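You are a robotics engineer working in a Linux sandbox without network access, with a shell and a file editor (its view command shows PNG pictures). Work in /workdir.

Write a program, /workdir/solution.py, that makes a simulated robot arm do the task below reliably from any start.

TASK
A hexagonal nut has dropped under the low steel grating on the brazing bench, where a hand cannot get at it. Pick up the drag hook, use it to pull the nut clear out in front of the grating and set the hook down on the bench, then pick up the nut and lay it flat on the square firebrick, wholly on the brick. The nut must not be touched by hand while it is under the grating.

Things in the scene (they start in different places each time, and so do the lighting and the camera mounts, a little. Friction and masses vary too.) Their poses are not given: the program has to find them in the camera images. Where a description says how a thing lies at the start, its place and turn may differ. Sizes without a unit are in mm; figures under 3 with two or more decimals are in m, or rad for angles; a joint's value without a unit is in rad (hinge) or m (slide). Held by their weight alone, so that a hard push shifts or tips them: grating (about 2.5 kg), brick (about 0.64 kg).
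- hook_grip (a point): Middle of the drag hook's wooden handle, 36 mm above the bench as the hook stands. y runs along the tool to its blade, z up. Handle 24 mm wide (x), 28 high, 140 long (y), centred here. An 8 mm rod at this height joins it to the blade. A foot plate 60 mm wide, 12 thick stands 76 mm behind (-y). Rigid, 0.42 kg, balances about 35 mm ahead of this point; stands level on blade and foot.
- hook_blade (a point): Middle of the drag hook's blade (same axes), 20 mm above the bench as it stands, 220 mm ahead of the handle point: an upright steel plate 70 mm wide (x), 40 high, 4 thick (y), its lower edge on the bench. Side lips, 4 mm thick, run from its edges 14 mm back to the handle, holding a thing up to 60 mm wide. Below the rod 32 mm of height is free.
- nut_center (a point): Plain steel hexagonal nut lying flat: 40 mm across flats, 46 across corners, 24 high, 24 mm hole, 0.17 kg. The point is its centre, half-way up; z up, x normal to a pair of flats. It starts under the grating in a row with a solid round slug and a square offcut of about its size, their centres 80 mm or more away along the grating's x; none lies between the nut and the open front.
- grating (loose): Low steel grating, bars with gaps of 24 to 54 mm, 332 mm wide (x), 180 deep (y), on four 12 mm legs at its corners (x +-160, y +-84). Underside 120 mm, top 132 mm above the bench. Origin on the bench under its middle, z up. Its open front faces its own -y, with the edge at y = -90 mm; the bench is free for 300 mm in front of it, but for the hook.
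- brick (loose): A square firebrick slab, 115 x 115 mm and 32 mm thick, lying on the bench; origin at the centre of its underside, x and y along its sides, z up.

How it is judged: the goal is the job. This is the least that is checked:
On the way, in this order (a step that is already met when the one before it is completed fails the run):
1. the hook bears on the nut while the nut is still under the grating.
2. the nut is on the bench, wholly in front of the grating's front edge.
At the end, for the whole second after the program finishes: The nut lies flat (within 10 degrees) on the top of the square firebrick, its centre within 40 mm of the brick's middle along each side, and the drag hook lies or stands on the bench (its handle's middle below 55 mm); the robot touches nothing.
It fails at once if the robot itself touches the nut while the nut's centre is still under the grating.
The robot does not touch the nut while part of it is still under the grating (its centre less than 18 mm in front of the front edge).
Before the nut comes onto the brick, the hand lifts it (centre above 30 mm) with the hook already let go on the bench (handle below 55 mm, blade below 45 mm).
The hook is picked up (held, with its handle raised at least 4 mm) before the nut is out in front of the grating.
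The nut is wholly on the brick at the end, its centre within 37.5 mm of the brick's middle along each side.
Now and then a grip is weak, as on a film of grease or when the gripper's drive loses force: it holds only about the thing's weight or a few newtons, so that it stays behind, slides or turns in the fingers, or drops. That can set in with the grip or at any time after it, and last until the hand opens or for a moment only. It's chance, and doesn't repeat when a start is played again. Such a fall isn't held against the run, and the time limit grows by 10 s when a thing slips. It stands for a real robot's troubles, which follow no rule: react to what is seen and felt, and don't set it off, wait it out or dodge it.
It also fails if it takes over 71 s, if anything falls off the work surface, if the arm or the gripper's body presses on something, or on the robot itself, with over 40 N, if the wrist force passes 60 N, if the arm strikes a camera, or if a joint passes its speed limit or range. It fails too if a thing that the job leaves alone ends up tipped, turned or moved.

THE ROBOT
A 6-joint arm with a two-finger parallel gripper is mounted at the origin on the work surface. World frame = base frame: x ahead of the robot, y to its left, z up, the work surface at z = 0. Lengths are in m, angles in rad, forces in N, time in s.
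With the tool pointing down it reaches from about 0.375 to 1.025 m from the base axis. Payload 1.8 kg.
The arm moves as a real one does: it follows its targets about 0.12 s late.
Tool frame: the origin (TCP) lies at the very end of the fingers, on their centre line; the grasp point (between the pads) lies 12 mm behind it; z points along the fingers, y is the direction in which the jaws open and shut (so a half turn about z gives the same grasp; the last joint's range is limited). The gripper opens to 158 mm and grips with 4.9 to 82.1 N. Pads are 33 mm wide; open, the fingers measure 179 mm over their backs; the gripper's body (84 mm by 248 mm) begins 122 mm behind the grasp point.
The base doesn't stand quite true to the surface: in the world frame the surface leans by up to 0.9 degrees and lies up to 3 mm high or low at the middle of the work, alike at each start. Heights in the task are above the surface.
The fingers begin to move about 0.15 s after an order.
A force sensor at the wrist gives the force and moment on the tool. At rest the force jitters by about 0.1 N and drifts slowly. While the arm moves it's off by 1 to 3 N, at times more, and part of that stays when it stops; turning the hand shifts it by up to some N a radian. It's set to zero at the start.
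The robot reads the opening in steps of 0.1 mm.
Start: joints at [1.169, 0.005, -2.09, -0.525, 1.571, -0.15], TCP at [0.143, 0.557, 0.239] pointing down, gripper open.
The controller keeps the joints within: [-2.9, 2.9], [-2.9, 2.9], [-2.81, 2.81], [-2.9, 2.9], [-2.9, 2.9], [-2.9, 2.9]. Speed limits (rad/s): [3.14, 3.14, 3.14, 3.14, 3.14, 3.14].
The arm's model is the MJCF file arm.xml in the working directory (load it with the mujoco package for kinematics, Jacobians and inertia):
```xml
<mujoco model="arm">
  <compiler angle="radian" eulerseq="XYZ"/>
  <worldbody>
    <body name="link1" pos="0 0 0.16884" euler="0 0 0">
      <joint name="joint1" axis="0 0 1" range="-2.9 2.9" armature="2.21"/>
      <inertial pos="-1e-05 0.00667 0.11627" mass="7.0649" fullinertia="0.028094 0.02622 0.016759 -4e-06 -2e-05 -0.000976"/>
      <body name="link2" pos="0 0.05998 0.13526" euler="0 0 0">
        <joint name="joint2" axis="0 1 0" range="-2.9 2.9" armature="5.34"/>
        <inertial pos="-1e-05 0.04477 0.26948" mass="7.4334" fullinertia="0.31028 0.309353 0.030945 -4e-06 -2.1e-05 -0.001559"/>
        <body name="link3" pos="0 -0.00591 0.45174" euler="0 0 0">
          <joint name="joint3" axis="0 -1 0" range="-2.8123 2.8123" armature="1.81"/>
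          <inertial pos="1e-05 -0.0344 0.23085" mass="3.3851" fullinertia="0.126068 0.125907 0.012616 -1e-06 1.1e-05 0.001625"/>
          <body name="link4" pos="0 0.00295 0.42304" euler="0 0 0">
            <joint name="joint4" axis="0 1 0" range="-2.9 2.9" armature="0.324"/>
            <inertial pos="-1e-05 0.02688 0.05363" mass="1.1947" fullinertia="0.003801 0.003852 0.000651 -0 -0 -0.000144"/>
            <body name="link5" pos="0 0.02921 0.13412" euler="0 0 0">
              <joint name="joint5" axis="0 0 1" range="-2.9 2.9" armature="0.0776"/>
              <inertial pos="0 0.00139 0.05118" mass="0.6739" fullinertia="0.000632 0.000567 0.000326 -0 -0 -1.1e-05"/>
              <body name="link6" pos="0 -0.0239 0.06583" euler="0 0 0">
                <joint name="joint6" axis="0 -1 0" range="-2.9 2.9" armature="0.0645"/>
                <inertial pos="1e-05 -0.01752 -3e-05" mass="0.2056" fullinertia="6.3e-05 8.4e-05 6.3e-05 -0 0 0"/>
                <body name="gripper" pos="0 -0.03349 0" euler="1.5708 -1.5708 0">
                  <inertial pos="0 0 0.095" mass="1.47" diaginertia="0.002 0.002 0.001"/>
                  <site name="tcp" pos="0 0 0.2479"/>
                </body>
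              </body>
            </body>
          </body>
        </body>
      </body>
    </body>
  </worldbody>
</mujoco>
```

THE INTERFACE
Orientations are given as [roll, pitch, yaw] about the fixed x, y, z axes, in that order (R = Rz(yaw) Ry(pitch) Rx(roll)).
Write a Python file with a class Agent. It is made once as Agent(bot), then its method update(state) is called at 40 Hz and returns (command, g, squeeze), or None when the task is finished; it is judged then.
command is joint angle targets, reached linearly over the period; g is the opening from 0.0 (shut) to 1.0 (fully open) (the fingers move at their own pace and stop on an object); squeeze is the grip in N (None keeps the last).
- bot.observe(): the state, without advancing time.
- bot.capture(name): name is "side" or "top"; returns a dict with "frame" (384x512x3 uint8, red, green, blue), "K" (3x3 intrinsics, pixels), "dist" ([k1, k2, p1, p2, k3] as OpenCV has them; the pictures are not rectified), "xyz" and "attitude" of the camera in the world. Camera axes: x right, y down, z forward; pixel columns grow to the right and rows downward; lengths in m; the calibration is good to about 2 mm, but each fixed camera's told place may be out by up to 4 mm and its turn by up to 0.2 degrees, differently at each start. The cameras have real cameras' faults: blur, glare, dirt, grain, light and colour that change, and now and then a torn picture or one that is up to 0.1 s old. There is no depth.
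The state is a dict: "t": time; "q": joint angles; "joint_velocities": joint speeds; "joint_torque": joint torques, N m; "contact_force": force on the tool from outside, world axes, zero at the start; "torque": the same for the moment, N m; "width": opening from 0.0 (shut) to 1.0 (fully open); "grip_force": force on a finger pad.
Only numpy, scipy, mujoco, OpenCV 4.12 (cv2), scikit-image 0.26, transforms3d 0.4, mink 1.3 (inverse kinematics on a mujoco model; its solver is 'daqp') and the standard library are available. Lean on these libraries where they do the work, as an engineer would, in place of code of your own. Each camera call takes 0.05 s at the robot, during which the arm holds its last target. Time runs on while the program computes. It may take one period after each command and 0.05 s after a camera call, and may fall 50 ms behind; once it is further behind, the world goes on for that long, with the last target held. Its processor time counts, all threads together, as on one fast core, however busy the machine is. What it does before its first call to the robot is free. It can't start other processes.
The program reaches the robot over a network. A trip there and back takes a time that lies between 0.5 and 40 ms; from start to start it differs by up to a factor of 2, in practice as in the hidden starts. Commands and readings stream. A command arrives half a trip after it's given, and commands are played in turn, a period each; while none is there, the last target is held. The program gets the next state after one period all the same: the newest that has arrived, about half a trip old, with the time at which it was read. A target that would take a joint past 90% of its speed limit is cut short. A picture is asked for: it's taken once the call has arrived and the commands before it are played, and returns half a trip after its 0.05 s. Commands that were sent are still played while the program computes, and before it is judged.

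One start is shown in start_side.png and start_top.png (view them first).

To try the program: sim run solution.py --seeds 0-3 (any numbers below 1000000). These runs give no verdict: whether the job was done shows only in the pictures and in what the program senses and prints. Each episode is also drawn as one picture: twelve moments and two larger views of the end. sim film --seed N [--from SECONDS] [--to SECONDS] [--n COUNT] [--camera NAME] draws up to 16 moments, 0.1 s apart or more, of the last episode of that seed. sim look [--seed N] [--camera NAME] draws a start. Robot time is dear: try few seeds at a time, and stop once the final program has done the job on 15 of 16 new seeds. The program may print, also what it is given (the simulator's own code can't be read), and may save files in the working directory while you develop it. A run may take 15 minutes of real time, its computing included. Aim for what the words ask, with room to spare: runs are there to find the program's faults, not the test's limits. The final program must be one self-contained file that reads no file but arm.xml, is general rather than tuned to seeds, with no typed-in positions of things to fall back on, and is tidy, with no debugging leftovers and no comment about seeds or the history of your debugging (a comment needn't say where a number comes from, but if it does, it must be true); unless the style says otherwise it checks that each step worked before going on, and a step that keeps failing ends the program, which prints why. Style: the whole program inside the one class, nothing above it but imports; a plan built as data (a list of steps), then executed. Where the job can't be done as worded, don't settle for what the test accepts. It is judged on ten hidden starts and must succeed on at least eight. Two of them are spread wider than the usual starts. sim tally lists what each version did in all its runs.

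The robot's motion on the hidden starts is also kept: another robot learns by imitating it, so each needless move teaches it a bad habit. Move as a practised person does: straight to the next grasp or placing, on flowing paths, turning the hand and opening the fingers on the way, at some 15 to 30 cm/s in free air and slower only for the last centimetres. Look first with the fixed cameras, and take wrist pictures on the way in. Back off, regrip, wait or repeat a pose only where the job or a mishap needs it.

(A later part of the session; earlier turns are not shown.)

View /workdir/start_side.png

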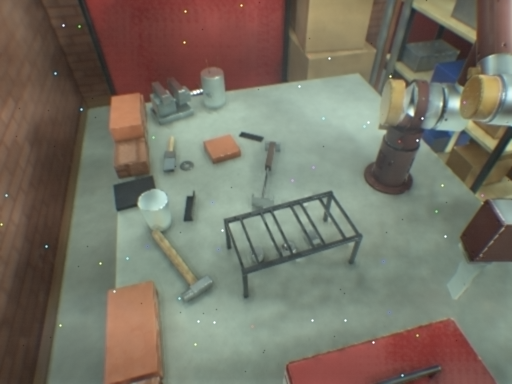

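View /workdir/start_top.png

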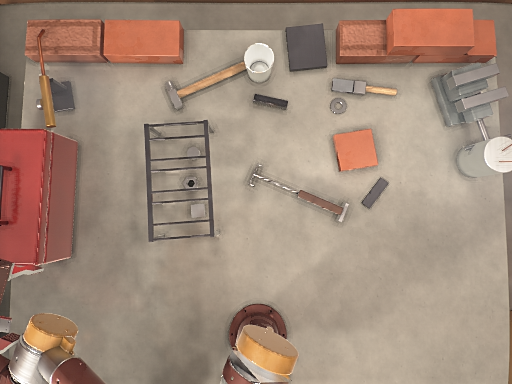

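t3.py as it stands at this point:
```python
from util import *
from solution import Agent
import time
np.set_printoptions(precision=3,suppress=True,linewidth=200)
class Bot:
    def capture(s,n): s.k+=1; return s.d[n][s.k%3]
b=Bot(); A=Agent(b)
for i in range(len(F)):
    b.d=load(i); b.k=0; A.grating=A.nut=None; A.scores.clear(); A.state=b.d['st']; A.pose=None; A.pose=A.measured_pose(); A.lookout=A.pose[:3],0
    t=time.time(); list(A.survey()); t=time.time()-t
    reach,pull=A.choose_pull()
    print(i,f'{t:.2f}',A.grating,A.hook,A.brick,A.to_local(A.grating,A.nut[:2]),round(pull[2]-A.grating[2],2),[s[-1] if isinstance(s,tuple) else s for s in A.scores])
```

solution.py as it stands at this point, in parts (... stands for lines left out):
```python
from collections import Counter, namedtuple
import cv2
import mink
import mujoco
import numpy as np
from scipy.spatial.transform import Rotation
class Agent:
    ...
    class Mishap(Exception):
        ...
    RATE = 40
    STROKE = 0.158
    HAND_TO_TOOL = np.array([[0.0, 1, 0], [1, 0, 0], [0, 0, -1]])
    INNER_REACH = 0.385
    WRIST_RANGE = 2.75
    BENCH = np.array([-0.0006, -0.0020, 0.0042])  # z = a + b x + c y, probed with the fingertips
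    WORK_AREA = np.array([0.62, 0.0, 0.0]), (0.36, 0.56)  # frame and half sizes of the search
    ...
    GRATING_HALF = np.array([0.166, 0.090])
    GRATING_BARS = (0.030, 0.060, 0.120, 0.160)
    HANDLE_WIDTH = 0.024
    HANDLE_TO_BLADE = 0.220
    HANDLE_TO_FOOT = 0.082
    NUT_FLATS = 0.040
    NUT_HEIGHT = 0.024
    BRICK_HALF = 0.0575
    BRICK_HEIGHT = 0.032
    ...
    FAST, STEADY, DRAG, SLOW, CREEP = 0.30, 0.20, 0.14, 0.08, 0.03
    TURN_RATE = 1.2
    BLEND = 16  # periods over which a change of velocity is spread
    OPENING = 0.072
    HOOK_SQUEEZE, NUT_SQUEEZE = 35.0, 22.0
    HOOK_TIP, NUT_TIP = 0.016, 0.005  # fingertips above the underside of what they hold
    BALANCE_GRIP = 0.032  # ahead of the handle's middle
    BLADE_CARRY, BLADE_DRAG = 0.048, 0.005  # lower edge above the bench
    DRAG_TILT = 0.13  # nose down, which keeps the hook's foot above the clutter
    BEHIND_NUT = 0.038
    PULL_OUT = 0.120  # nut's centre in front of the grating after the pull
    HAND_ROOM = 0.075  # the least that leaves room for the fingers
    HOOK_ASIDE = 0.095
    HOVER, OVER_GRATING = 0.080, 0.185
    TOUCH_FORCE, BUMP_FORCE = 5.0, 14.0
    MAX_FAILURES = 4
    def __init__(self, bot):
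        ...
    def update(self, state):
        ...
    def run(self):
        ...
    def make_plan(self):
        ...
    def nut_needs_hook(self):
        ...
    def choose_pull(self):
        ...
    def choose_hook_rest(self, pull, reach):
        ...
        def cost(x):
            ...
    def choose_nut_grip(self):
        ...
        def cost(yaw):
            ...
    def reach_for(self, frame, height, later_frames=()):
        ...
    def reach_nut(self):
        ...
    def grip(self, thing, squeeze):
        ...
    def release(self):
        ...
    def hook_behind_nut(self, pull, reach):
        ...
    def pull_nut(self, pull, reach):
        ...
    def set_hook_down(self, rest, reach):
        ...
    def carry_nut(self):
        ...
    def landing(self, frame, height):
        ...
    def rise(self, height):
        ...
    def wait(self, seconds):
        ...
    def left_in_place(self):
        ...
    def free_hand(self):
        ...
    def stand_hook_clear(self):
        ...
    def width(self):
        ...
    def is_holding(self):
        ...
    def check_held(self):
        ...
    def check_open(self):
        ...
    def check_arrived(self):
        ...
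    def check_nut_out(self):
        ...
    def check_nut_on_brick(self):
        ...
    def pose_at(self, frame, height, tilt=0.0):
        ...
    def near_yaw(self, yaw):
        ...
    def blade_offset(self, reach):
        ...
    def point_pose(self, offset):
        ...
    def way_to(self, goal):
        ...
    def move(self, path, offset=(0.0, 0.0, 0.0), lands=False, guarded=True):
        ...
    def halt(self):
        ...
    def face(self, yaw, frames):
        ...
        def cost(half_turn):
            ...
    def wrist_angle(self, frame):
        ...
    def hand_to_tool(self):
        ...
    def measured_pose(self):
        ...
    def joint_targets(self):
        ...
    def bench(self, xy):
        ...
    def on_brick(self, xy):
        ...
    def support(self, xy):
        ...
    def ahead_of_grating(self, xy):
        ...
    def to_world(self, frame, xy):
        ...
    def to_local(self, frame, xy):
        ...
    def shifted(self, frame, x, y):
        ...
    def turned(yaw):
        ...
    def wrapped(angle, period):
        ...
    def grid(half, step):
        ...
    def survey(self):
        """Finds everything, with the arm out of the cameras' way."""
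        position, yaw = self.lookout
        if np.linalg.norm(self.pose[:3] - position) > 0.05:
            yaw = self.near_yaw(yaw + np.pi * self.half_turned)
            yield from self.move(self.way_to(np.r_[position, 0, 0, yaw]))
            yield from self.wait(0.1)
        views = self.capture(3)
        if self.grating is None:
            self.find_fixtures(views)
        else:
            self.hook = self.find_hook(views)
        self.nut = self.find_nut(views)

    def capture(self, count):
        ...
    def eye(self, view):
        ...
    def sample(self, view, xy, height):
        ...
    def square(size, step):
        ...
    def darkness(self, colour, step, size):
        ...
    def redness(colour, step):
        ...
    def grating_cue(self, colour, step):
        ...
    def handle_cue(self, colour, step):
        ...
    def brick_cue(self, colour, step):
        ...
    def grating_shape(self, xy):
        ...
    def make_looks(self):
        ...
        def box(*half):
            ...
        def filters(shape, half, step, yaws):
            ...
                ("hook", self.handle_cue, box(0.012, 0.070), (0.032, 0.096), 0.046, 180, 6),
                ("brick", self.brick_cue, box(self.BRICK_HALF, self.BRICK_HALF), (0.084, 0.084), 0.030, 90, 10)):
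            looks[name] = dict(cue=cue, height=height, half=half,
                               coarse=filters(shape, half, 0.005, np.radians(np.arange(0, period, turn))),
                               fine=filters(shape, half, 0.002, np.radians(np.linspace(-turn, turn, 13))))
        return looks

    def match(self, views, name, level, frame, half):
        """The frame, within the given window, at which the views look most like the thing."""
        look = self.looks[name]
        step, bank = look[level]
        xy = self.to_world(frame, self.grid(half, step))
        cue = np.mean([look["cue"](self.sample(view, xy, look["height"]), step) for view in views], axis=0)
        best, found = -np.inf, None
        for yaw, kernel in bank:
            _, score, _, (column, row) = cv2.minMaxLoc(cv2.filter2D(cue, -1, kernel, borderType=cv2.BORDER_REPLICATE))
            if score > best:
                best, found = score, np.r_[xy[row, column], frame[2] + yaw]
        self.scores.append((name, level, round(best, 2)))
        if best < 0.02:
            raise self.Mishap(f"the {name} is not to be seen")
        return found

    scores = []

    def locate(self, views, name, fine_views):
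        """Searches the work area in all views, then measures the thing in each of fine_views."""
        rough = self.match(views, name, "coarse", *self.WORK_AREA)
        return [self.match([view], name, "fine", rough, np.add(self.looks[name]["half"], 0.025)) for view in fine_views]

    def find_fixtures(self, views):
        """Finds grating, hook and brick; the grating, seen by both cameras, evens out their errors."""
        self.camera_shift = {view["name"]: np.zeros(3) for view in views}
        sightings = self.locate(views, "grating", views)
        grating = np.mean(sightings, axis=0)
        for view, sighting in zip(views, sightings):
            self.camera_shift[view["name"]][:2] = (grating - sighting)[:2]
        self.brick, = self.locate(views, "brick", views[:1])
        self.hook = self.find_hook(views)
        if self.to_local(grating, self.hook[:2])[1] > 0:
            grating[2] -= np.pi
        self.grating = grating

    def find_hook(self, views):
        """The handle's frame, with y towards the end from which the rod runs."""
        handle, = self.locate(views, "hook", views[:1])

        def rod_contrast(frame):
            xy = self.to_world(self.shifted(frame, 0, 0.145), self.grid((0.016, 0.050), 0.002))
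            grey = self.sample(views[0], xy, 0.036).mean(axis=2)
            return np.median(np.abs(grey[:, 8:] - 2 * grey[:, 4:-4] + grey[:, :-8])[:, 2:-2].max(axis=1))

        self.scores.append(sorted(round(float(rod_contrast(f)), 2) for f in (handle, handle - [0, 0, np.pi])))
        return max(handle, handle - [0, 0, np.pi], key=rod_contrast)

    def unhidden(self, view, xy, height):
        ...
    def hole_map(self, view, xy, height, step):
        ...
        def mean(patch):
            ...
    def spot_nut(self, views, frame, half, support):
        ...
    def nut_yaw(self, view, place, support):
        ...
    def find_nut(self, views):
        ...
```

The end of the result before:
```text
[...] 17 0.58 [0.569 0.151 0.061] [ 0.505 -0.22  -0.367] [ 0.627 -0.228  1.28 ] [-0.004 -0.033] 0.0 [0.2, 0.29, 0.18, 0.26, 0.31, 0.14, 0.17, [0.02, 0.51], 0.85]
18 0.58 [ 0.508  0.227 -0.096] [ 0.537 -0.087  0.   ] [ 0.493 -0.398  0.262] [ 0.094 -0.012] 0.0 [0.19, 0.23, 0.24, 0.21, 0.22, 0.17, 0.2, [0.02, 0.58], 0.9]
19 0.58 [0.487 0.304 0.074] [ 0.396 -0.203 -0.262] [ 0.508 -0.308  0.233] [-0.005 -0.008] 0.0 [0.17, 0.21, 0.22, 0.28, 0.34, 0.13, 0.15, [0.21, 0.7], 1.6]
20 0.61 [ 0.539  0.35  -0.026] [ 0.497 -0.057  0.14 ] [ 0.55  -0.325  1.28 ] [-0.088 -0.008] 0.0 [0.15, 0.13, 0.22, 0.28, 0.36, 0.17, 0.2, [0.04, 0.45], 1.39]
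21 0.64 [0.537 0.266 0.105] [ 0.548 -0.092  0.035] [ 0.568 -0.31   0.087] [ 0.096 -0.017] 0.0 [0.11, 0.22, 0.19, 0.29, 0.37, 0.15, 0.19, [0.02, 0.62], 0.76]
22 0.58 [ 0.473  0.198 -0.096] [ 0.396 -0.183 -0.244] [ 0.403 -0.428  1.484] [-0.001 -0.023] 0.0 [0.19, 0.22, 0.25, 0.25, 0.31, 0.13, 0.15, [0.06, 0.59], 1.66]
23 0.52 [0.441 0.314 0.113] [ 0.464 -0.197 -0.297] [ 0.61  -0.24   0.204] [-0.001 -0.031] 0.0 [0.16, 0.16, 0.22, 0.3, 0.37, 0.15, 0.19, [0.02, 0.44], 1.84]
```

```bash
cd /workdir; python - <<'E'
s=open('solution.py').read()
s=s.replace('''    def match(self, views, name, level, frame, half):''','''    def match(self, views, name, level, frame, half, allowed=None):''')
s=s.replace('''        best, found = -np.inf, None
        for yaw, kernel in bank:
            _, score, _, (column, row) = cv2.minMaxLoc(cv2.filter2D(cue, -1, kernel, borderType=cv2.BORDER_REPLICATE))
''','''        mask = allowed(xy).astype(np.uint8) if allowed else None
        best, found = -np.inf, None
        ALL=[]
        for yaw, kernel in bank:
            response = cv2.filter2D(cue, -1, kernel, borderType=cv2.BORDER_REPLICATE)
            ALL.append(response)
            _, score, _, (column, row) = cv2.minMaxLoc(response, mask)
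''')
s=s.replace('''        self.scores.append((name, level, round(best, 2)))
''','''        if level=='coarse':
            far=np.linalg.norm(xy-found[:2],axis=-1)>.09
            if mask is not None: far&=mask>0
            self.scores.append((name, level, f'{best:.2f}/{np.max(ALL,0)[far].max():.2f}'))
''')
s=s.replace('''def locate(self, views, name, fine_views):''','''def locate(self, views, name, fine_views, allowed=None):''').replace('*self.WORK_AREA)','*self.WORK_AREA, allowed)')
s=s.replace('''        self.hook = self.find_hook(views)
        if self.to_local(grating, self.hook[:2])[1] > 0:
            grating[2] -= np.pi
        self.grating = grating
''','''        self.hook = self.find_hook(views, grating)
        if self.to_local(grating, self.hook[:2])[1] > 0:
            grating[2] -= np.pi
        self.grating = grating
''').replace("self.hook = self.find_hook(views)\n","self.hook = self.find_hook(views, self.grating)\n")
s=s.replace('''    def find_hook(self, views):
        """The handle's frame, with y towards the end from which the rod runs."""
        handle, = self.locate(views, "hook", views[:1])
''','''    def find_hook(self, views, grating):
        """The handle's frame, with y towards the end from which the rod runs."""
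        def faces_grating(xy):
            x, y = np.moveaxis(np.abs(self.to_local(grating, xy)), -1, 0)
            return (y > 0.11) & (y < 0.65) & (x < 0.12 + 0.5 * y)

        handle, = self.locate(views, "hook", views[:1], faces_grating)
''')
open('solution.py','w').write(s)
E
python t3.py | cut -c1-220
cat > dev_tail.py <<'E'

import pickle as _pk, time as _tm, os as _os
_Base = Agent
class _Bot:
    def __init__(s,b,a): s.b=b; s.a=a
    def capture(s,n):
        c=s.b.capture(n); s.a.shots.append((s.a.state['t'],n,c)); return c
    def observe(s): return s.b.observe()
class Agent(_Base):
    def __init__(s,bot):
        s.shots=[]; s.log=[]; s.marks=[]
        super().__init__(_Bot(bot,s))
    def make_plan(s):
        P=super().make_plan()
        def wrap(st):
            def act(*a):
                s.marks.append((s.state['t'],st.name,{k:np.copy(getattr(s,k)) for k in('grating','hook','nut','brick')})); yield from st.action(*a)
            return st._replace(action=act)
        return [wrap(x) for x in P]
    def update(s,st):
        try: r=super().update(st)
        except Exception:
            import traceback; print(traceback.format_exc()); r=None
        s.log.append((st,s.pose.copy(),s.measured_pose(),s.held))
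        if r is None or (st['t']>69 and len(s.log)%40==0):
            if not hasattr(s,'fn'): s.fn=f'runs/{int(_tm.time()*1000)%10**8}_{_os.getpid()}.pkl'
            _pk.dump(dict(log=s.log,shots=s.shots,marks=s.marks,shift=s.camera_shift),open(s.fn,'wb'))
            print(s.fn,'grip widths',[round(l[0]['width']*158,1) for a,l in zip(s.log,s.log[1:]) if l[3] and not a[3]])
        return r
E
mkdir -p runs; cat solution.py dev_tail.py > dev.py; sim run dev.py --seeds 0-1
```

```text
0 0.65 [ 0.49   0.195 -0.044] [ 0.477 -0.165  0.017] [ 0.595 -0.393  0.058] [ 0.086 -0.021] 0.0 ['0.20/0.10', '0.26/0.14', '0.15/0.05', [0.02, 0.32], 1.02]
1 0.61 [0.56  0.203 0.074] [ 0.679 -0.103  0.279] [ 0.522 -0.395  1.425] [-0.    -0.033] 0.0 ['0.14/0.09', '0.30/0.13', '0.12/0.06', [0.23, 1.03], 0.97]
2 0.62 [ 0.54   0.35  -0.061] [ 0.499 -0.187 -0.332] [ 0.405 -0.382  0.087] [ 0.002 -0.021] 0.0 ['0.18/0.11', '0.25/0.15', '0.15/0.05', [0.12, 0.42], 1.75]
3 0.61 [0.574 0.285 0.017] [ 0.58 -0.07 -0.14] [ 0.63  -0.33   0.233] [ 0.089 -0.021] 0.0 ['0.19/0.11', '0.28/0.15', '0.18/0.06', [0.03, 0.47], 1.28]
4 0.60 [ 0.531  0.374 -0.052] [ 0.495 -0.062  0.157] [ 0.528 -0.395  0.116] [-0.005 -0.008] 0.0 ['0.19/0.10', '0.18/0.09', '0.13/0.04', [0.02, 0.52], 1.35]
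5 0.60 [0.461 0.331 0.048] [ 0.633 -0.049 -0.157] [ 0.418 -0.36   0.145] [-0.091 -0.01 ] 0.03 ['0.19/0.09', '0.27/0.15', '0.14/0.05', [0.03, 0.5], 2.09]
6 0.64 [0.441 0.289 0.122] [ 0.494 -0.221  0.262] [ 0.41  -0.397  1.367] [-0.088 -0.039] 0.03 ['0.24/0.13', '0.28/0.15', '0.11/0.04', [0.09, 0.54], 1.01]
7 0.67 [ 0.521  0.295 -0.057] [ 0.565 -0.06  -0.297] [ 0.57  -0.373  0.029] [ 0.086 -0.027] 0.0 ['0.20/0.11', '0.29/0.12', '0.20/0.06', [0.02, 0.71], 1.51]
8 0.60 [0.499 0.294 0.061] [ 0.474 -0.046  0.227] [ 0.458 -0.395  0.204] [-0.087 -0.011] 0.0 ['0.17/0.09', '0.18/0.11', '0.18/0.06', [0.06, 0.41], 1.06]
9 0.58 [0.531 0.277 0.065] [ 0.517 -0.141  0.332] [ 0.466 -0.374  1.28 ] [-0.006 -0.024] 0.0 ['0.20/0.10', '0.24/0.13', '0.16/0.05', [0.03, 0.8], 1.07]
10 0.58 [0.532 0.272 0.035] [ 0.575 -0.047  0.192] [ 0.606 -0.366  1.367] [ 0.09  -0.037] 0.0 ['0.14/0.08', '0.29/0.13', '0.13/0.05', [0.03, 0.45], 0.88]
11 0.58 [ 0.524  0.231 -0.118] [ 0.522 -0.238 -0.262] [ 0.436 -0.454  0.058] [ 0.092 -0.029] 0.0 ['0.09/0.06', '0.17/0.11', '0.10/0.03', [0.02, 0.11], 0.74]
12 0.59 [ 0.564  0.328 -0.079] [ 0.659 -0.053  0.419] [ 0.608 -0.235  1.309] [-0.09  -0.033] 0.0 ['0.19/0.11', '0.26/0.13', '0.07/0.06', [0.02, 0.67], 1.39]
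13 0.61 [ 0.483  0.286 -0.061] [ 0.485 -0.115  0.314] [ 0.543 -0.341  0.291] [-0.093 -0.009] 0.07 ['0.14/0.07', '0.24/0.14', '0.16/0.04', [0.07, 0.78], 0.7]
14 0.57 [0.571 0.282 0.087] [ 0.662 -0.135 -0.035] [ 0.497 -0.301  1.309] [ 0.   -0.02] 0.0 ['0.17/0.10', '0.28/0.15', '0.11/0.03', [0.04, 0.41], 0.91]
15 0.54 [ 0.524  0.298 -0.118] [ 0.513 -0.115 -0.052] [ 0.457 -0.375  0.145] [ 0.002 -0.009] 0.0 ['0.21/0.13', '0.30/0.13', '0.11/0.06', [0.03, 0.76], 1.45]
16 0.56 [ 0.551  0.308 -0.039] [ 0.52  -0.08   0.524] [ 0.493 -0.315  1.367] [-0.087 -0.039] 0.0 ['0.16/0.10', '0.27/0.12', '0.16/0.04', [0.04, 0.76], 0.78]
17 0.57 [0.569 0.151 0.061] [ 0.505 -0.22  -0.367] [ 0.627 -0.228  1.28 ] [-0.004 -0.033] 0.0 ['0.20/0.10', '0.26/0.14', '0.14/0.05', [0.02, 0.51], 0.85]
18 0.61 [ 0.508  0.227 -0.096] [ 0.537 -0.087  0.   ] [ 0.493 -0.398  0.262] [ 0.094 -0.012] 0.0 ['0.19/0.11', '0.21/0.08', '0.17/0.10', [0.02, 0.58], 0.9]
19 0.59 [0.487 0.304 0.074] [ 0.396 -0.203 -0.262] [ 0.508 -0.308  0.233] [-0.005 -0.008] 0.0 ['0.17/0.09', '0.28/0.15', '0.13/0.04', [0.21, 0.7], 1.6]
20 0.59 [ 0.539  0.35  -0.026] [ 0.497 -0.057  0.14 ] [ 0.55  -0.325  1.28 ] [-0.088 -0.008] 0.0 ['0.15/0.08', '0.28/0.14', '0.17/0.06', [0.04, 0.45], 1.39]
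21 0.61 [0.537 0.266 0.105] [ 0.548 -0.092  0.035] [ 0.568 -0.31   0.087] [ 0.096 -0.017] 0.0 ['0.11/0.06', '0.29/0.17', '0.15/0.05', [0.02, 0.62], 0.76]
22 0.61 [ 0.473  0.198 -0.096] [ 0.396 -0.183 -0.244] [ 0.403 -0.428  1.484] [-0.001 -0.023] 0.0 ['0.19/0.11', '0.25/0.15', '0.13/0.04', [0.06, 0.59], 1.66]
23 0.59 [0.441 0.314 0.113] [ 0.464 -0.197 -0.297] [ 0.61  -0.24   0.204] [-0.001 -0.031] 0.0 ['0.16/0.09', '0.30/0.15', '0.15/0.06', [0.02, 0.44], 1.84]
seed 0: ran (18.69 s, 0.26 s of it while the program computed)
  peaks (forces smoothed over 0.04 s; joint_speed as a share of its limit): {'wrist_N': 6.38, 'joint_speed': 0.5}
  printed:
    17.3 s: the nut is on the brick
    runs/15129822_9753.pkl grip widths [23.9, 39.9]
seed 1: ran (18.51 s, 0.28 s of it while the program computed)
  peaks (forces smoothed over 0.04 s; joint_speed as a share of its limit): {'wrist_N': 6.98, 'joint_speed': 0.42}
  printed:
    17.1 s: the nut is on the brick
    runs/15129494_9755.pkl grip widths [23.9, 39.9]
seed 0 drawn, picture: /workdir/pics/film_27_0.png
seed 1 drawn, picture: /workdir/pics/film_27_1.png
2 run
```

View /workdir/pics/film_27_0.png

```bash
cd /workdir; cat > rl.py <<'E'
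import pickle,sys,numpy as np
np.set_printoptions(precision=2,suppress=True,linewidth=220)
D=pickle.load(open(sys.argv[1],'rb')); t0,t1,k=float(sys.argv[2]),float(sys.argv[3]),int(sys.argv[4])
M=list(D['marks'])
for st,c,m,h in D['log'][::k]:
    while M and M[0][0]<=st['t']: print('##',M[0][0],M[0][1]); M.pop(0)
    if t0<=st['t']<=t1: print(f"{st['t']:.2f}",np.round(m[:3]*1000,1),m[3:],st['contact_force'],st['torque'],f"w{st['width']*158:.1f} g{st['grip_force']:.1f}")
E
python rl.py runs/15129822_9753.pkl 3 18 5; python - <<'E'
import pickle,glob,cv2,numpy as np
r=[]
for f in sorted(glob.glob('runs/*')):
    D=pickle.load(open(f,'rb')); r.append(np.hstack([s[2]['frame'] for s in D['shots'][6:10]]))
cv2.imwrite('/tmp/o.png',np.vstack(r)[:,:,::-1])
E
```

View /tmp/o.png

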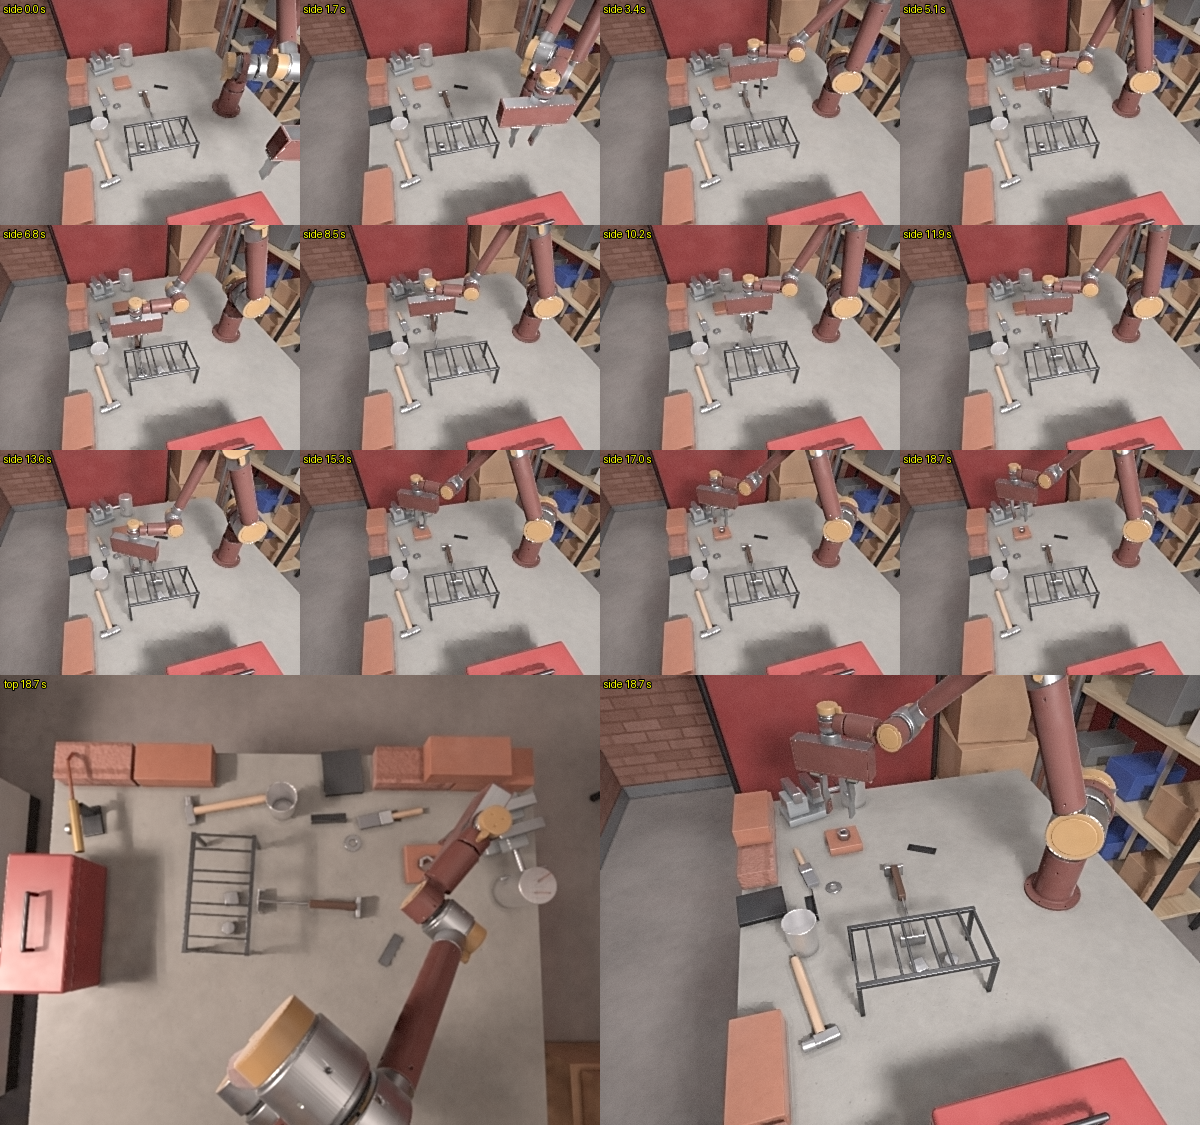

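```text
## 0.0 reach the hook
3.07 [443.7   1.2 164. ] [-0.01 -0.   -0.03] [-0.54  1.03  0.54] [-0.04  0.01  0.  ] w72.0 g0.0
3.19 [443.4 -31.  144.5] [-0.01 -0.   -0.02] [-1.16 -1.37  0.66] [-0.05  0.06  0.  ] w72.0 g0.0
3.32 [446.4 -62.  124.9] [-0.   -0.   -0.01] [ 0.32 -3.06 -0.68] [-0.04  0.12 -0.01] w72.0 g0.0
3.44 [452.7 -90.1 103.1] [-0.    0.01  0.  ] [-1.91  0.12 -0.15] [ 0.01  0.14 -0.01] w72.0 g0.0
3.57 [ 466.1 -116.6   84.8] [-0.    0.    0.01] [ 0.57 -3.7   0.15] [-0.2  -0.08  0.01] w72.0 g0.0
3.69 [ 472.7 -129.7   62.9] [-0.    0.    0.02] [-0.27 -2.42  0.33] [-0.18 -0.03  0.01] w72.0 g0.0
3.82 [ 476.3 -132.9   42.7] [-0.    0.    0.02] [ 1.5  -0.63 -0.65] [-0.09 -0.06 -0.  ] w72.0 g0.0
3.94 [ 476.5 -133.    27.9] [-0.    0.    0.02] [-1.33  0.79 -2.25] [-0.01  0.06  0.  ] w72.0 g0.0
4.07 [ 477.3 -133.    19.6] [-0.   -0.    0.02] [-0.36 -0.32  0.45] [-0.02  0.   -0.01] w72.0 g0.0
4.19 [ 477.1 -132.7   15.6] [-0.   -0.    0.02] [-0.43 -0.38 -0.62] [-0.03  0.04  0.  ] w72.0 g0.0
## 4.2667 grip the hook
4.32 [ 477.2 -133.2   15. ] [-0.   -0.    0.02] [-0.47 -0.09 -0.31] [-0.05  0.03 -0.  ] w72.0 g0.0
4.44 [ 476.8 -133.3   14.6] [-0.   -0.    0.02] [-0.56 -0.07 -0.38] [-0.04  0.04  0.  ] w69.8 g0.0
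4.57 [ 476.6 -133.1   14.2] [-0.   -0.    0.02] [-0.49  0.05 -0.36] [-0.03  0.04 -0.01] w39.4 g0.0
4.69 [ 476.4 -133.3   14.1] [-0.    0.    0.02] [-1.17 -0.31  0.75] [-0.08  0.27  0.  ] w23.9 g35.0
## 4.7167 put the blade behind the nut
4.82 [ 476.4 -133.3   14. ] [-0.    0.    0.02] [-1.6   0.23  2.05] [0.03 0.49 0.01] w23.9 g35.0
4.94 [ 476.3 -133.3   14.1] [-0.    0.    0.02] [ 0.65 -1.12 -3.22] [-0.29 -0.13  0.03] w23.9 g35.0
5.07 [ 473.1 -130.9   19.2] [0.01 0.01 0.02] [-0.76 -0.05 -7.93] [ 0.12  0.1  -0.  ] w23.9 g35.0
5.19 [ 472.3 -130.8   34.7] [0.   0.01 0.02] [-1.4  -1.87 -4.79] [-0.04  0.03 -0.  ] w23.9 g35.0
5.32 [ 472.7 -130.9   49.7] [0.   0.01 0.01] [-1.53 -2.66 -4.94] [-0.37  0.22 -0.02] w23.9 g35.0
5.44 [ 481.7 -120.8   58.5] [0.   0.   0.01] [-1.64 -0.96 -2.97] [-0.16  0.1   0.01] w23.9 g35.0
5.57 [ 494.7 -103.    61.9] [ 0.  0. -0.] [-1.98 -1.32 -2.28] [-0.07  0.09  0.01] w23.9 g35.0
5.69 [508.5 -83.5  62.5] [ 0.    0.   -0.01] [-0.05 -0.05 -2.38] [-0.06  0.05 -0.  ] w23.9 g35.0
5.82 [521.7 -63.6  62.2] [ 0.    0.   -0.02] [-0.43 -1.38 -3.82] [-0.03  0.03 -0.01] w23.9 g35.0
5.94 [535.3 -43.8  62.1] [ 0.    0.   -0.03] [ 0.89  0.14 -3.38] [-0.01  0.02  0.  ] w23.9 g35.0
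6.07 [548.7 -24.2  62. ] [ 0.    0.   -0.04] [-0.48  0.95 -3.61] [-0.03 -0.   -0.01] w23.9 g35.0
6.19 [559.9  -4.4  61.7] [-0.    0.   -0.04] [ 0.13 -0.54 -3.65] [ 0.08 -0.12 -0.  ] w23.9 g35.0
6.32 [563.8  11.   59.3] [-0.02  0.   -0.05] [-1.17 -0.29 -2.9 ] [ 0.18 -0.07 -0.  ] w23.9 g35.0
6.44 [562.9  19.1  54.1] [-0.04  0.01 -0.05] [-1.62  0.75 -5.69] [ 0.23  0.09 -0.  ] w23.9 g35.0
6.57 [565.9  21.1  51.4] [-0.07  0.   -0.05] [-1.12 -1.1  -4.45] [ 0.17 -0.05  0.01] w23.9 g35.0
6.69 [566.9  23.1  47.3] [-0.1   0.   -0.04] [ 0.99  0.28 -4.27] [ 0.3  -0.01 -0.  ] w23.9 g35.0
6.82 [567.   24.5  44.3] [-0.12  0.   -0.04] [-0.48  0.16 -5.3 ] [ 0.37  0.02 -0.01] w23.9 g35.0
## 6.8917 pull the nut out
6.94 [567.7  24.5  44. ] [-0.13  0.   -0.04] [-0.56  0.22 -4.58] [ 0.36  0.01 -0.  ] w23.9 g35.0
7.07 [568.2  24.1  44.4] [-0.13 -0.   -0.04] [-0.55 -0.19 -4.52] [ 0.34 -0.   -0.01] w23.9 g35.0
7.19 [568.5  24.1  44.6] [-0.13 -0.   -0.04] [-0.75  1.27 -4.28] [0.5  0.03 0.01] w23.9 g35.0
7.32 [570.1  16.6  45.5] [-0.13 -0.   -0.04] [ 0.02  0.64 -4.64] [ 0.38  0.03 -0.  ] w23.9 g35.0
7.44 [570.2   5.5  45.5] [-0.13 -0.   -0.04] [-0.54  2.58 -4.69] [ 0.66 -0.11 -0.01] w23.9 g35.0
7.57 [567.3  -9.2  44. ] [-0.13  0.   -0.04] [-0.29  1.35 -5.83] [ 0.58  0.03 -0.01] w23.9 g35.0
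7.69 [566.4 -26.9  44.1] [-0.13 -0.   -0.04] [-1.6   0.92 -4.19] [ 0.49 -0.02 -0.01] w23.9 g35.0
7.82 [565.4 -45.   44.4] [-0.13 -0.   -0.04] [-0.14  1.57 -5.29] [ 0.48  0.01 -0.  ] w23.9 g35.0
7.94 [565.  -62.9  45.3] [-0.13 -0.   -0.04] [-1.13  0.99 -3.38] [ 0.46  0.03 -0.01] w23.9 g35.0
8.07 [563.9 -80.4  44.9] [-0.13 -0.   -0.04] [-1.05  1.75 -4.56] [ 0.51 -0.01 -0.  ] w23.9 g35.0
8.19 [561.9 -97.1  43.7] [-0.13  0.   -0.04] [-0.61  1.63 -4.13] [ 0.53 -0.03 -0.01] w23.9 g35.0
8.32 [ 559.  -113.9   42.1] [-0.13  0.   -0.04] [-1.2  -0.27 -4.49] [ 0.51  0.03 -0.01] w23.9 g35.0
8.44 [ 558.8 -131.3   42.1] [-0.13  0.   -0.04] [-1.67 -0.38 -4.89] [0.49 0.02 0.  ] w23.9 g35.0
8.57 [ 559.7 -149.3   43.2] [-0.13  0.   -0.04] [ 0.52 -0.21 -5.78] [ 0.46 -0.03 -0.  ] w23.9 g35.0
8.69 [ 559.2 -166.3   43.2] [-0.13  0.   -0.04] [-0.79 -0.8  -4.94] [ 0.41  0.01 -0.  ] w23.9 g35.0
8.82 [ 558.9 -178.2   43.4] [-0.13  0.   -0.05] [-0.53 -0.91 -5.62] [0.24 0.02 0.  ] w23.9 g35.0
## 8.8917 set the hook down
9.04 [ 559.  -180.5   43.4] [-0.13  0.   -0.04] [-0.59  0.17 -4.5 ] [ 0.4   0.01 -0.01] w23.9 g35.0
9.17 [ 559.2 -180.4   43.4] [-0.13  0.   -0.04] [-0.68 -0.2  -4.82] [ 0.32  0.05 -0.01] w23.9 g35.0
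9.29 [ 559.7 -179.    43.6] [-0.11 -0.   -0.04] [ 0.35 -0.06 -5.82] [ 0.33 -0.08  0.01] w23.9 g35.0
9.42 [ 558.7 -176.1   48.8] [-0.08  0.   -0.04] [-0.5  -0.11 -4.2 ] [0.23 0.02 0.  ] w23.9 g35.0
9.54 [ 557.9 -172.6   57.3] [-0.04 -0.   -0.04] [ 0.06 -1.31 -6.4 ] [-0.04  0.06 -0.  ] w23.9 g35.0
9.67 [ 548.7 -161.5   62.5] [-0.02 -0.01 -0.04] [ 2.76 -0.88 -0.72] [ 0.08 -0.33  0.02] w23.9 g35.0
9.79 [ 524.6 -145.5   57.9] [-0.01  0.01 -0.05] [-2.45  0.34 -5.44] [-0.    0.2  -0.01] w23.9 g35.0
9.92 [ 507.9 -129.2   58.5] [-0.01  0.   -0.05] [-0.59  0.35 -5.43] [-0.09 -0.02  0.01] w23.9 g35.0
10.04 [ 489.9 -111.9   57.9] [-0.    0.   -0.05] [-0.73  1.88 -4.99] [0.09 0.07 0.  ] w23.9 g35.0
10.17 [475.9 -98.1  54.8] [-0.    0.   -0.05] [-2.28  2.54 -3.77] [0.15 0.16 0.01] w23.9 g35.0
10.29 [471.5 -92.5  46.9] [-0.   -0.01 -0.05] [-0.31  0.33 -2.82] [ 0.16 -0.02 -0.  ] w23.9 g35.0
10.42 [469.7 -91.8  34.4] [-0.   -0.   -0.05] [-0.72  0.73 -5.02] [0.05 0.06 0.  ] w23.9 g35.0
10.54 [469.9 -91.1  27.3] [-0.   -0.   -0.05] [ 0.54 -0.53 -4.12] [-0.01 -0.   -0.  ] w23.9 g35.0
10.67 [469.5 -89.7  22.4] [-0.   -0.   -0.05] [ 0.17 -0.8  -3.48] [-0.04  0.04 -0.  ] w23.9 g35.0
10.79 [468.8 -88.2  18.1] [-0.   -0.   -0.04] [-1.6  -0.83 -4.29] [-0.    0.03  0.  ] w23.9 g35.0
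10.92 [468.4 -87.5  15.9] [ 0.   -0.   -0.04] [-0.2  -0.13 -4.61] [ 0.01  0.04 -0.  ] w23.9 g35.0
## 11.0167 let go of the hook
11.04 [468.5 -87.4  15.6] [-0.   -0.   -0.04] [-0.42 -0.05 -4.31] [-0.01  0.03 -0.  ] w23.9 g35.0
11.17 [468.5 -87.3  15.6] [-0.   -0.   -0.04] [-0.81  0.05 -4.43] [-0.01  0.02  0.  ] w23.9 g35.0
11.29 [470.  -88.   16.7] [-0.   -0.   -0.04] [-0.4  -0.62  0.1 ] [-0.07 -0.04  0.  ] w49.3 g0.0
## 11.3417 reach the nut
11.42 [470.  -87.9  16.7] [-0.   -0.   -0.04] [-0.29 -0.88 -0.51] [-0.05 -0.01 -0.  ] w70.0 g0.0
11.54 [469.4 -87.6  16.4] [-0.   -0.   -0.04] [-0.45 -0.1  -1.42] [-0.01  0.01 -0.  ] w71.9 g0.0
11.67 [466.3 -86.4  22.8] [ 0.    0.   -0.04] [-0.68 -0.38 -1.17] [0.04 0.03 0.  ] w72.0 g0.0
11.79 [465.5 -84.6  40.9] [ 0.    0.01 -0.06] [-2.92 -1.11 -0.12] [-0.05  0.18  0.01] w72.0 g0.0
11.92 [478.6 -77.4  58.6] [-0.    0.   -0.12] [ 0.37 -1.84  2.51] [-0.14  0.12  0.01] w72.0 g0.0
12.04 [502.4 -61.4  67.9] [-0.   -0.   -0.25] [-1.76 -1.39 -0.72] [-0.1   0.14  0.01] w72.0 g0.0
12.17 [530.6 -42.4  72.9] [ 0.   -0.   -0.39] [ 0.65 -0.73 -1.8 ] [-0.04 -0.02 -0.01] w72.0 g0.0
12.29 [554.8 -26.2  72.7] [ 0.   -0.01 -0.5 ] [2.74 1.1  1.61] [ 0.04 -0.26 -0.01] w72.0 g0.0
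12.42 [561.7 -18.6  56. ] [-0.    0.   -0.55] [-0.22  2.55  0.46] [ 0.03 -0.09 -0.  ] w72.0 g0.0
12.54 [563.8 -18.   34.2] [-0.    0.   -0.57] [ 1.09  1.17 -0.27] [-0.05 -0.06 -0.01] w72.0 g0.0
12.67 [564.8 -18.2  17.9] [-0.    0.   -0.57] [-0.35 -0.84 -1.26] [-0.04 -0.02  0.  ] w72.0 g0.0
12.79 [565.3 -18.4   8.1] [-0.    0.   -0.57] [ 0.12  0.11 -0.8 ] [-0.06 -0.03 -0.  ] w72.0 g0.0
12.92 [565.7 -18.4   3.9] [-0.    0.   -0.57] [ 0.57 -0.61 -0.96] [-0.05 -0.01  0.  ] w72.0 g0.0
## 13.0167 grip the nut
13.04 [566.4 -18.5   3.7] [ 0.   -0.   -0.57] [ 0.97 -0.54  0.17] [-0.05 -0.03 -0.  ] w72.0 g0.0
13.17 [566.4 -18.5   3.7] [ 0.   -0.   -0.57] [ 0.73 -0.31 -0.  ] [-0.05 -0.02  0.  ] w72.0 g0.0
13.29 [566.4 -18.5   3.5] [ 0.   -0.   -0.57] [ 0.66 -0.45 -0.22] [-0.05 -0.02  0.01] w46.6 g0.0
## 13.3917 carry the nut to the brick
13.42 [566.3 -18.4   3.4] [ 0.   -0.   -0.57] [ 0.1  -0.32  1.08] [-0.    0.17  0.01] w39.9 g22.0
13.54 [566.3 -18.4   3.4] [ 0.   -0.   -0.57] [-0.38 -0.35  1.83] [0.01 0.27 0.  ] w39.9 g22.0
13.67 [565.2 -18.4   3.9] [-0.    0.   -0.57] [ 0.98 -0.54 -3.49] [-0.04 -0.05 -0.  ] w39.9 g22.0
13.79 [564.2 -18.   15.2] [-0.    0.   -0.57] [-0.1  -2.04 -1.37] [-0.03 -0.05  0.  ] w39.9 g22.0
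13.92 [563.1 -17.7  31.9] [-0.    0.   -0.57] [-0.83 -0.87 -2.19] [-0.01  0.03 -0.01] w39.9 g22.0
14.04 [563.5 -24.8  48.8] [-0.    0.01 -0.56] [ 0.18  1.35 -1.62] [ 0.03 -0.   -0.01] w39.9 g22.0
14.17 [566.  -42.2  65. ] [ 0.    0.   -0.56] [0.33 2.12 0.15] [ 0.1  -0.01 -0.01] w39.9 g22.0
14.29 [569.  -69.6  74.1] [ 0.    0.   -0.56] [1.1  1.51 0.32] [ 0.08 -0.04 -0.01] w39.9 g22.0
14.42 [ 572.2 -105.    77.9] [ 0.   -0.   -0.56] [ 1.18 -0.59 -1.63] [-0.03  0.01  0.  ] w39.9 g22.0
14.54 [ 575.6 -142.6   78.5] [ 0.   -0.   -0.56] [ 1.14 -0.98 -1.75] [-0.08 -0.01 -0.01] w39.9 g22.0
14.67 [ 578.5 -179.6   77.9] [ 0.   -0.   -0.56] [ 0.26 -0.79 -1.53] [-0.03 -0.02 -0.  ] w39.9 g22.0
14.79 [ 581.7 -217.    77.7] [ 0.   -0.   -0.56] [ 0.72 -0.44 -0.58] [-0.04 -0.03 -0.01] w39.9 g22.0
14.92 [ 584.8 -254.2   77.2] [ 0.   -0.   -0.56] [-0.01 -1.81 -3.2 ] [-0.05 -0.02 -0.01] w39.9 g22.0
15.04 [ 587.9 -291.4   76.9] [ 0.   -0.   -0.56] [-0.86 -0.64 -1.86] [-0.05 -0.02 -0.01] w39.9 g22.0
15.17 [ 591.1 -328.6   76.4] [ 0.    0.   -0.56] [-0.63  1.62 -1.66] [-0.05 -0.01 -0.01] w39.9 g22.0
15.29 [ 594.2 -363.8   75.3] [-0.   -0.   -0.56] [ 0.45 -1.05 -1.88] [-0.26 -0.04 -0.  ] w39.9 g22.0
15.42 [ 595.2 -383.9   66.8] [-0.    0.   -0.57] [ 1.29 -3.5   1.46] [-0.32 -0.11 -0.  ] w39.9 g22.0
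15.54 [ 592.6 -386.6   49.7] [ 0.    0.01 -0.56] [-0.37 -0.89 -3.66] [-0.04  0.05 -0.  ] w39.9 g22.0
15.67 [ 594.1 -389.2   43. ] [ 0.    0.01 -0.57] [ 1.84 -0.52 -2.25] [-0.07 -0.06 -0.01] w39.9 g22.0
15.79 [ 594.8 -390.8   39.9] [ 0.    0.   -0.57] [ 1.39 -0.05 -1.98] [-0.03 -0.03 -0.  ] w39.9 g22.0
15.92 [ 595.  -391.9   37. ] [ 0.    0.   -0.57] [ 1.13 -0.18 -2.18] [-0.06 -0.03 -0.01] w39.9 g22.0
16.04 [ 594.8 -392.4   34.5] [ 0.    0.   -0.57] [ 0.95 -0.59 -1.86] [-0.04 -0.02 -0.01] w39.9 g22.0
16.17 [ 595.  -392.7   34. ] [ 0.    0.   -0.57] [ 0.67 -0.42 -1.75] [-0.05 -0.02 -0.  ] w39.9 g22.0
## 16.1917 let go of the nut
16.29 [ 595.3 -393.1   34.4] [ 0.   -0.   -0.57] [ 0.83 -0.57 -1.62] [-0.04 -0.03 -0.01] w39.9 g22.0
16.42 [ 595.7 -393.4   34.9] [ 0.   -0.   -0.57] [ 0.43 -0.94  0.11] [-0.06 -0.03  0.  ] w52.1 g0.0
## 16.4417 leave the nut on the brick
16.54 [ 595.8 -393.4   34.9] [ 0.   -0.   -0.57] [ 0.42 -0.22 -0.47] [-0.05 -0.01 -0.02] w70.4 g0.0
16.67 [ 595.8 -393.6   35.1] [-0.   -0.   -0.57] [ 0.98 -0.41 -0.34] [-0.08 -0.06 -0.  ] w71.9 g0.0
16.79 [ 593.4 -391.8   42.6] [ 0.    0.01 -0.57] [ 0.22  0.07 -2.87] [-0.01  0.04 -0.02] w72.0 g0.0
16.92 [ 595.8 -393.6   68.2] [-0.   -0.   -0.57] [ 1.06 -0.73 -1.17] [-0.08 -0.07 -0.01] w72.0 g0.0
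17.04 [ 596.3 -394.    93.9] [-0.   -0.   -0.57] [ 0.92 -1.57  1.15] [-0.02 -0.02 -0.01] w72.0 g0.0
17.17 [ 597.  -394.8  116.4] [-0.   -0.01 -0.57] [0.57 0.05 2.35] [-0.07 -0.02 -0.01] w72.0 g0.0
17.29 [ 596.8 -394.4  126.5] [-0.   -0.01 -0.57] [ 0.61 -0.5   1.11] [-0.05 -0.04  0.  ] w72.0 g0.0
```

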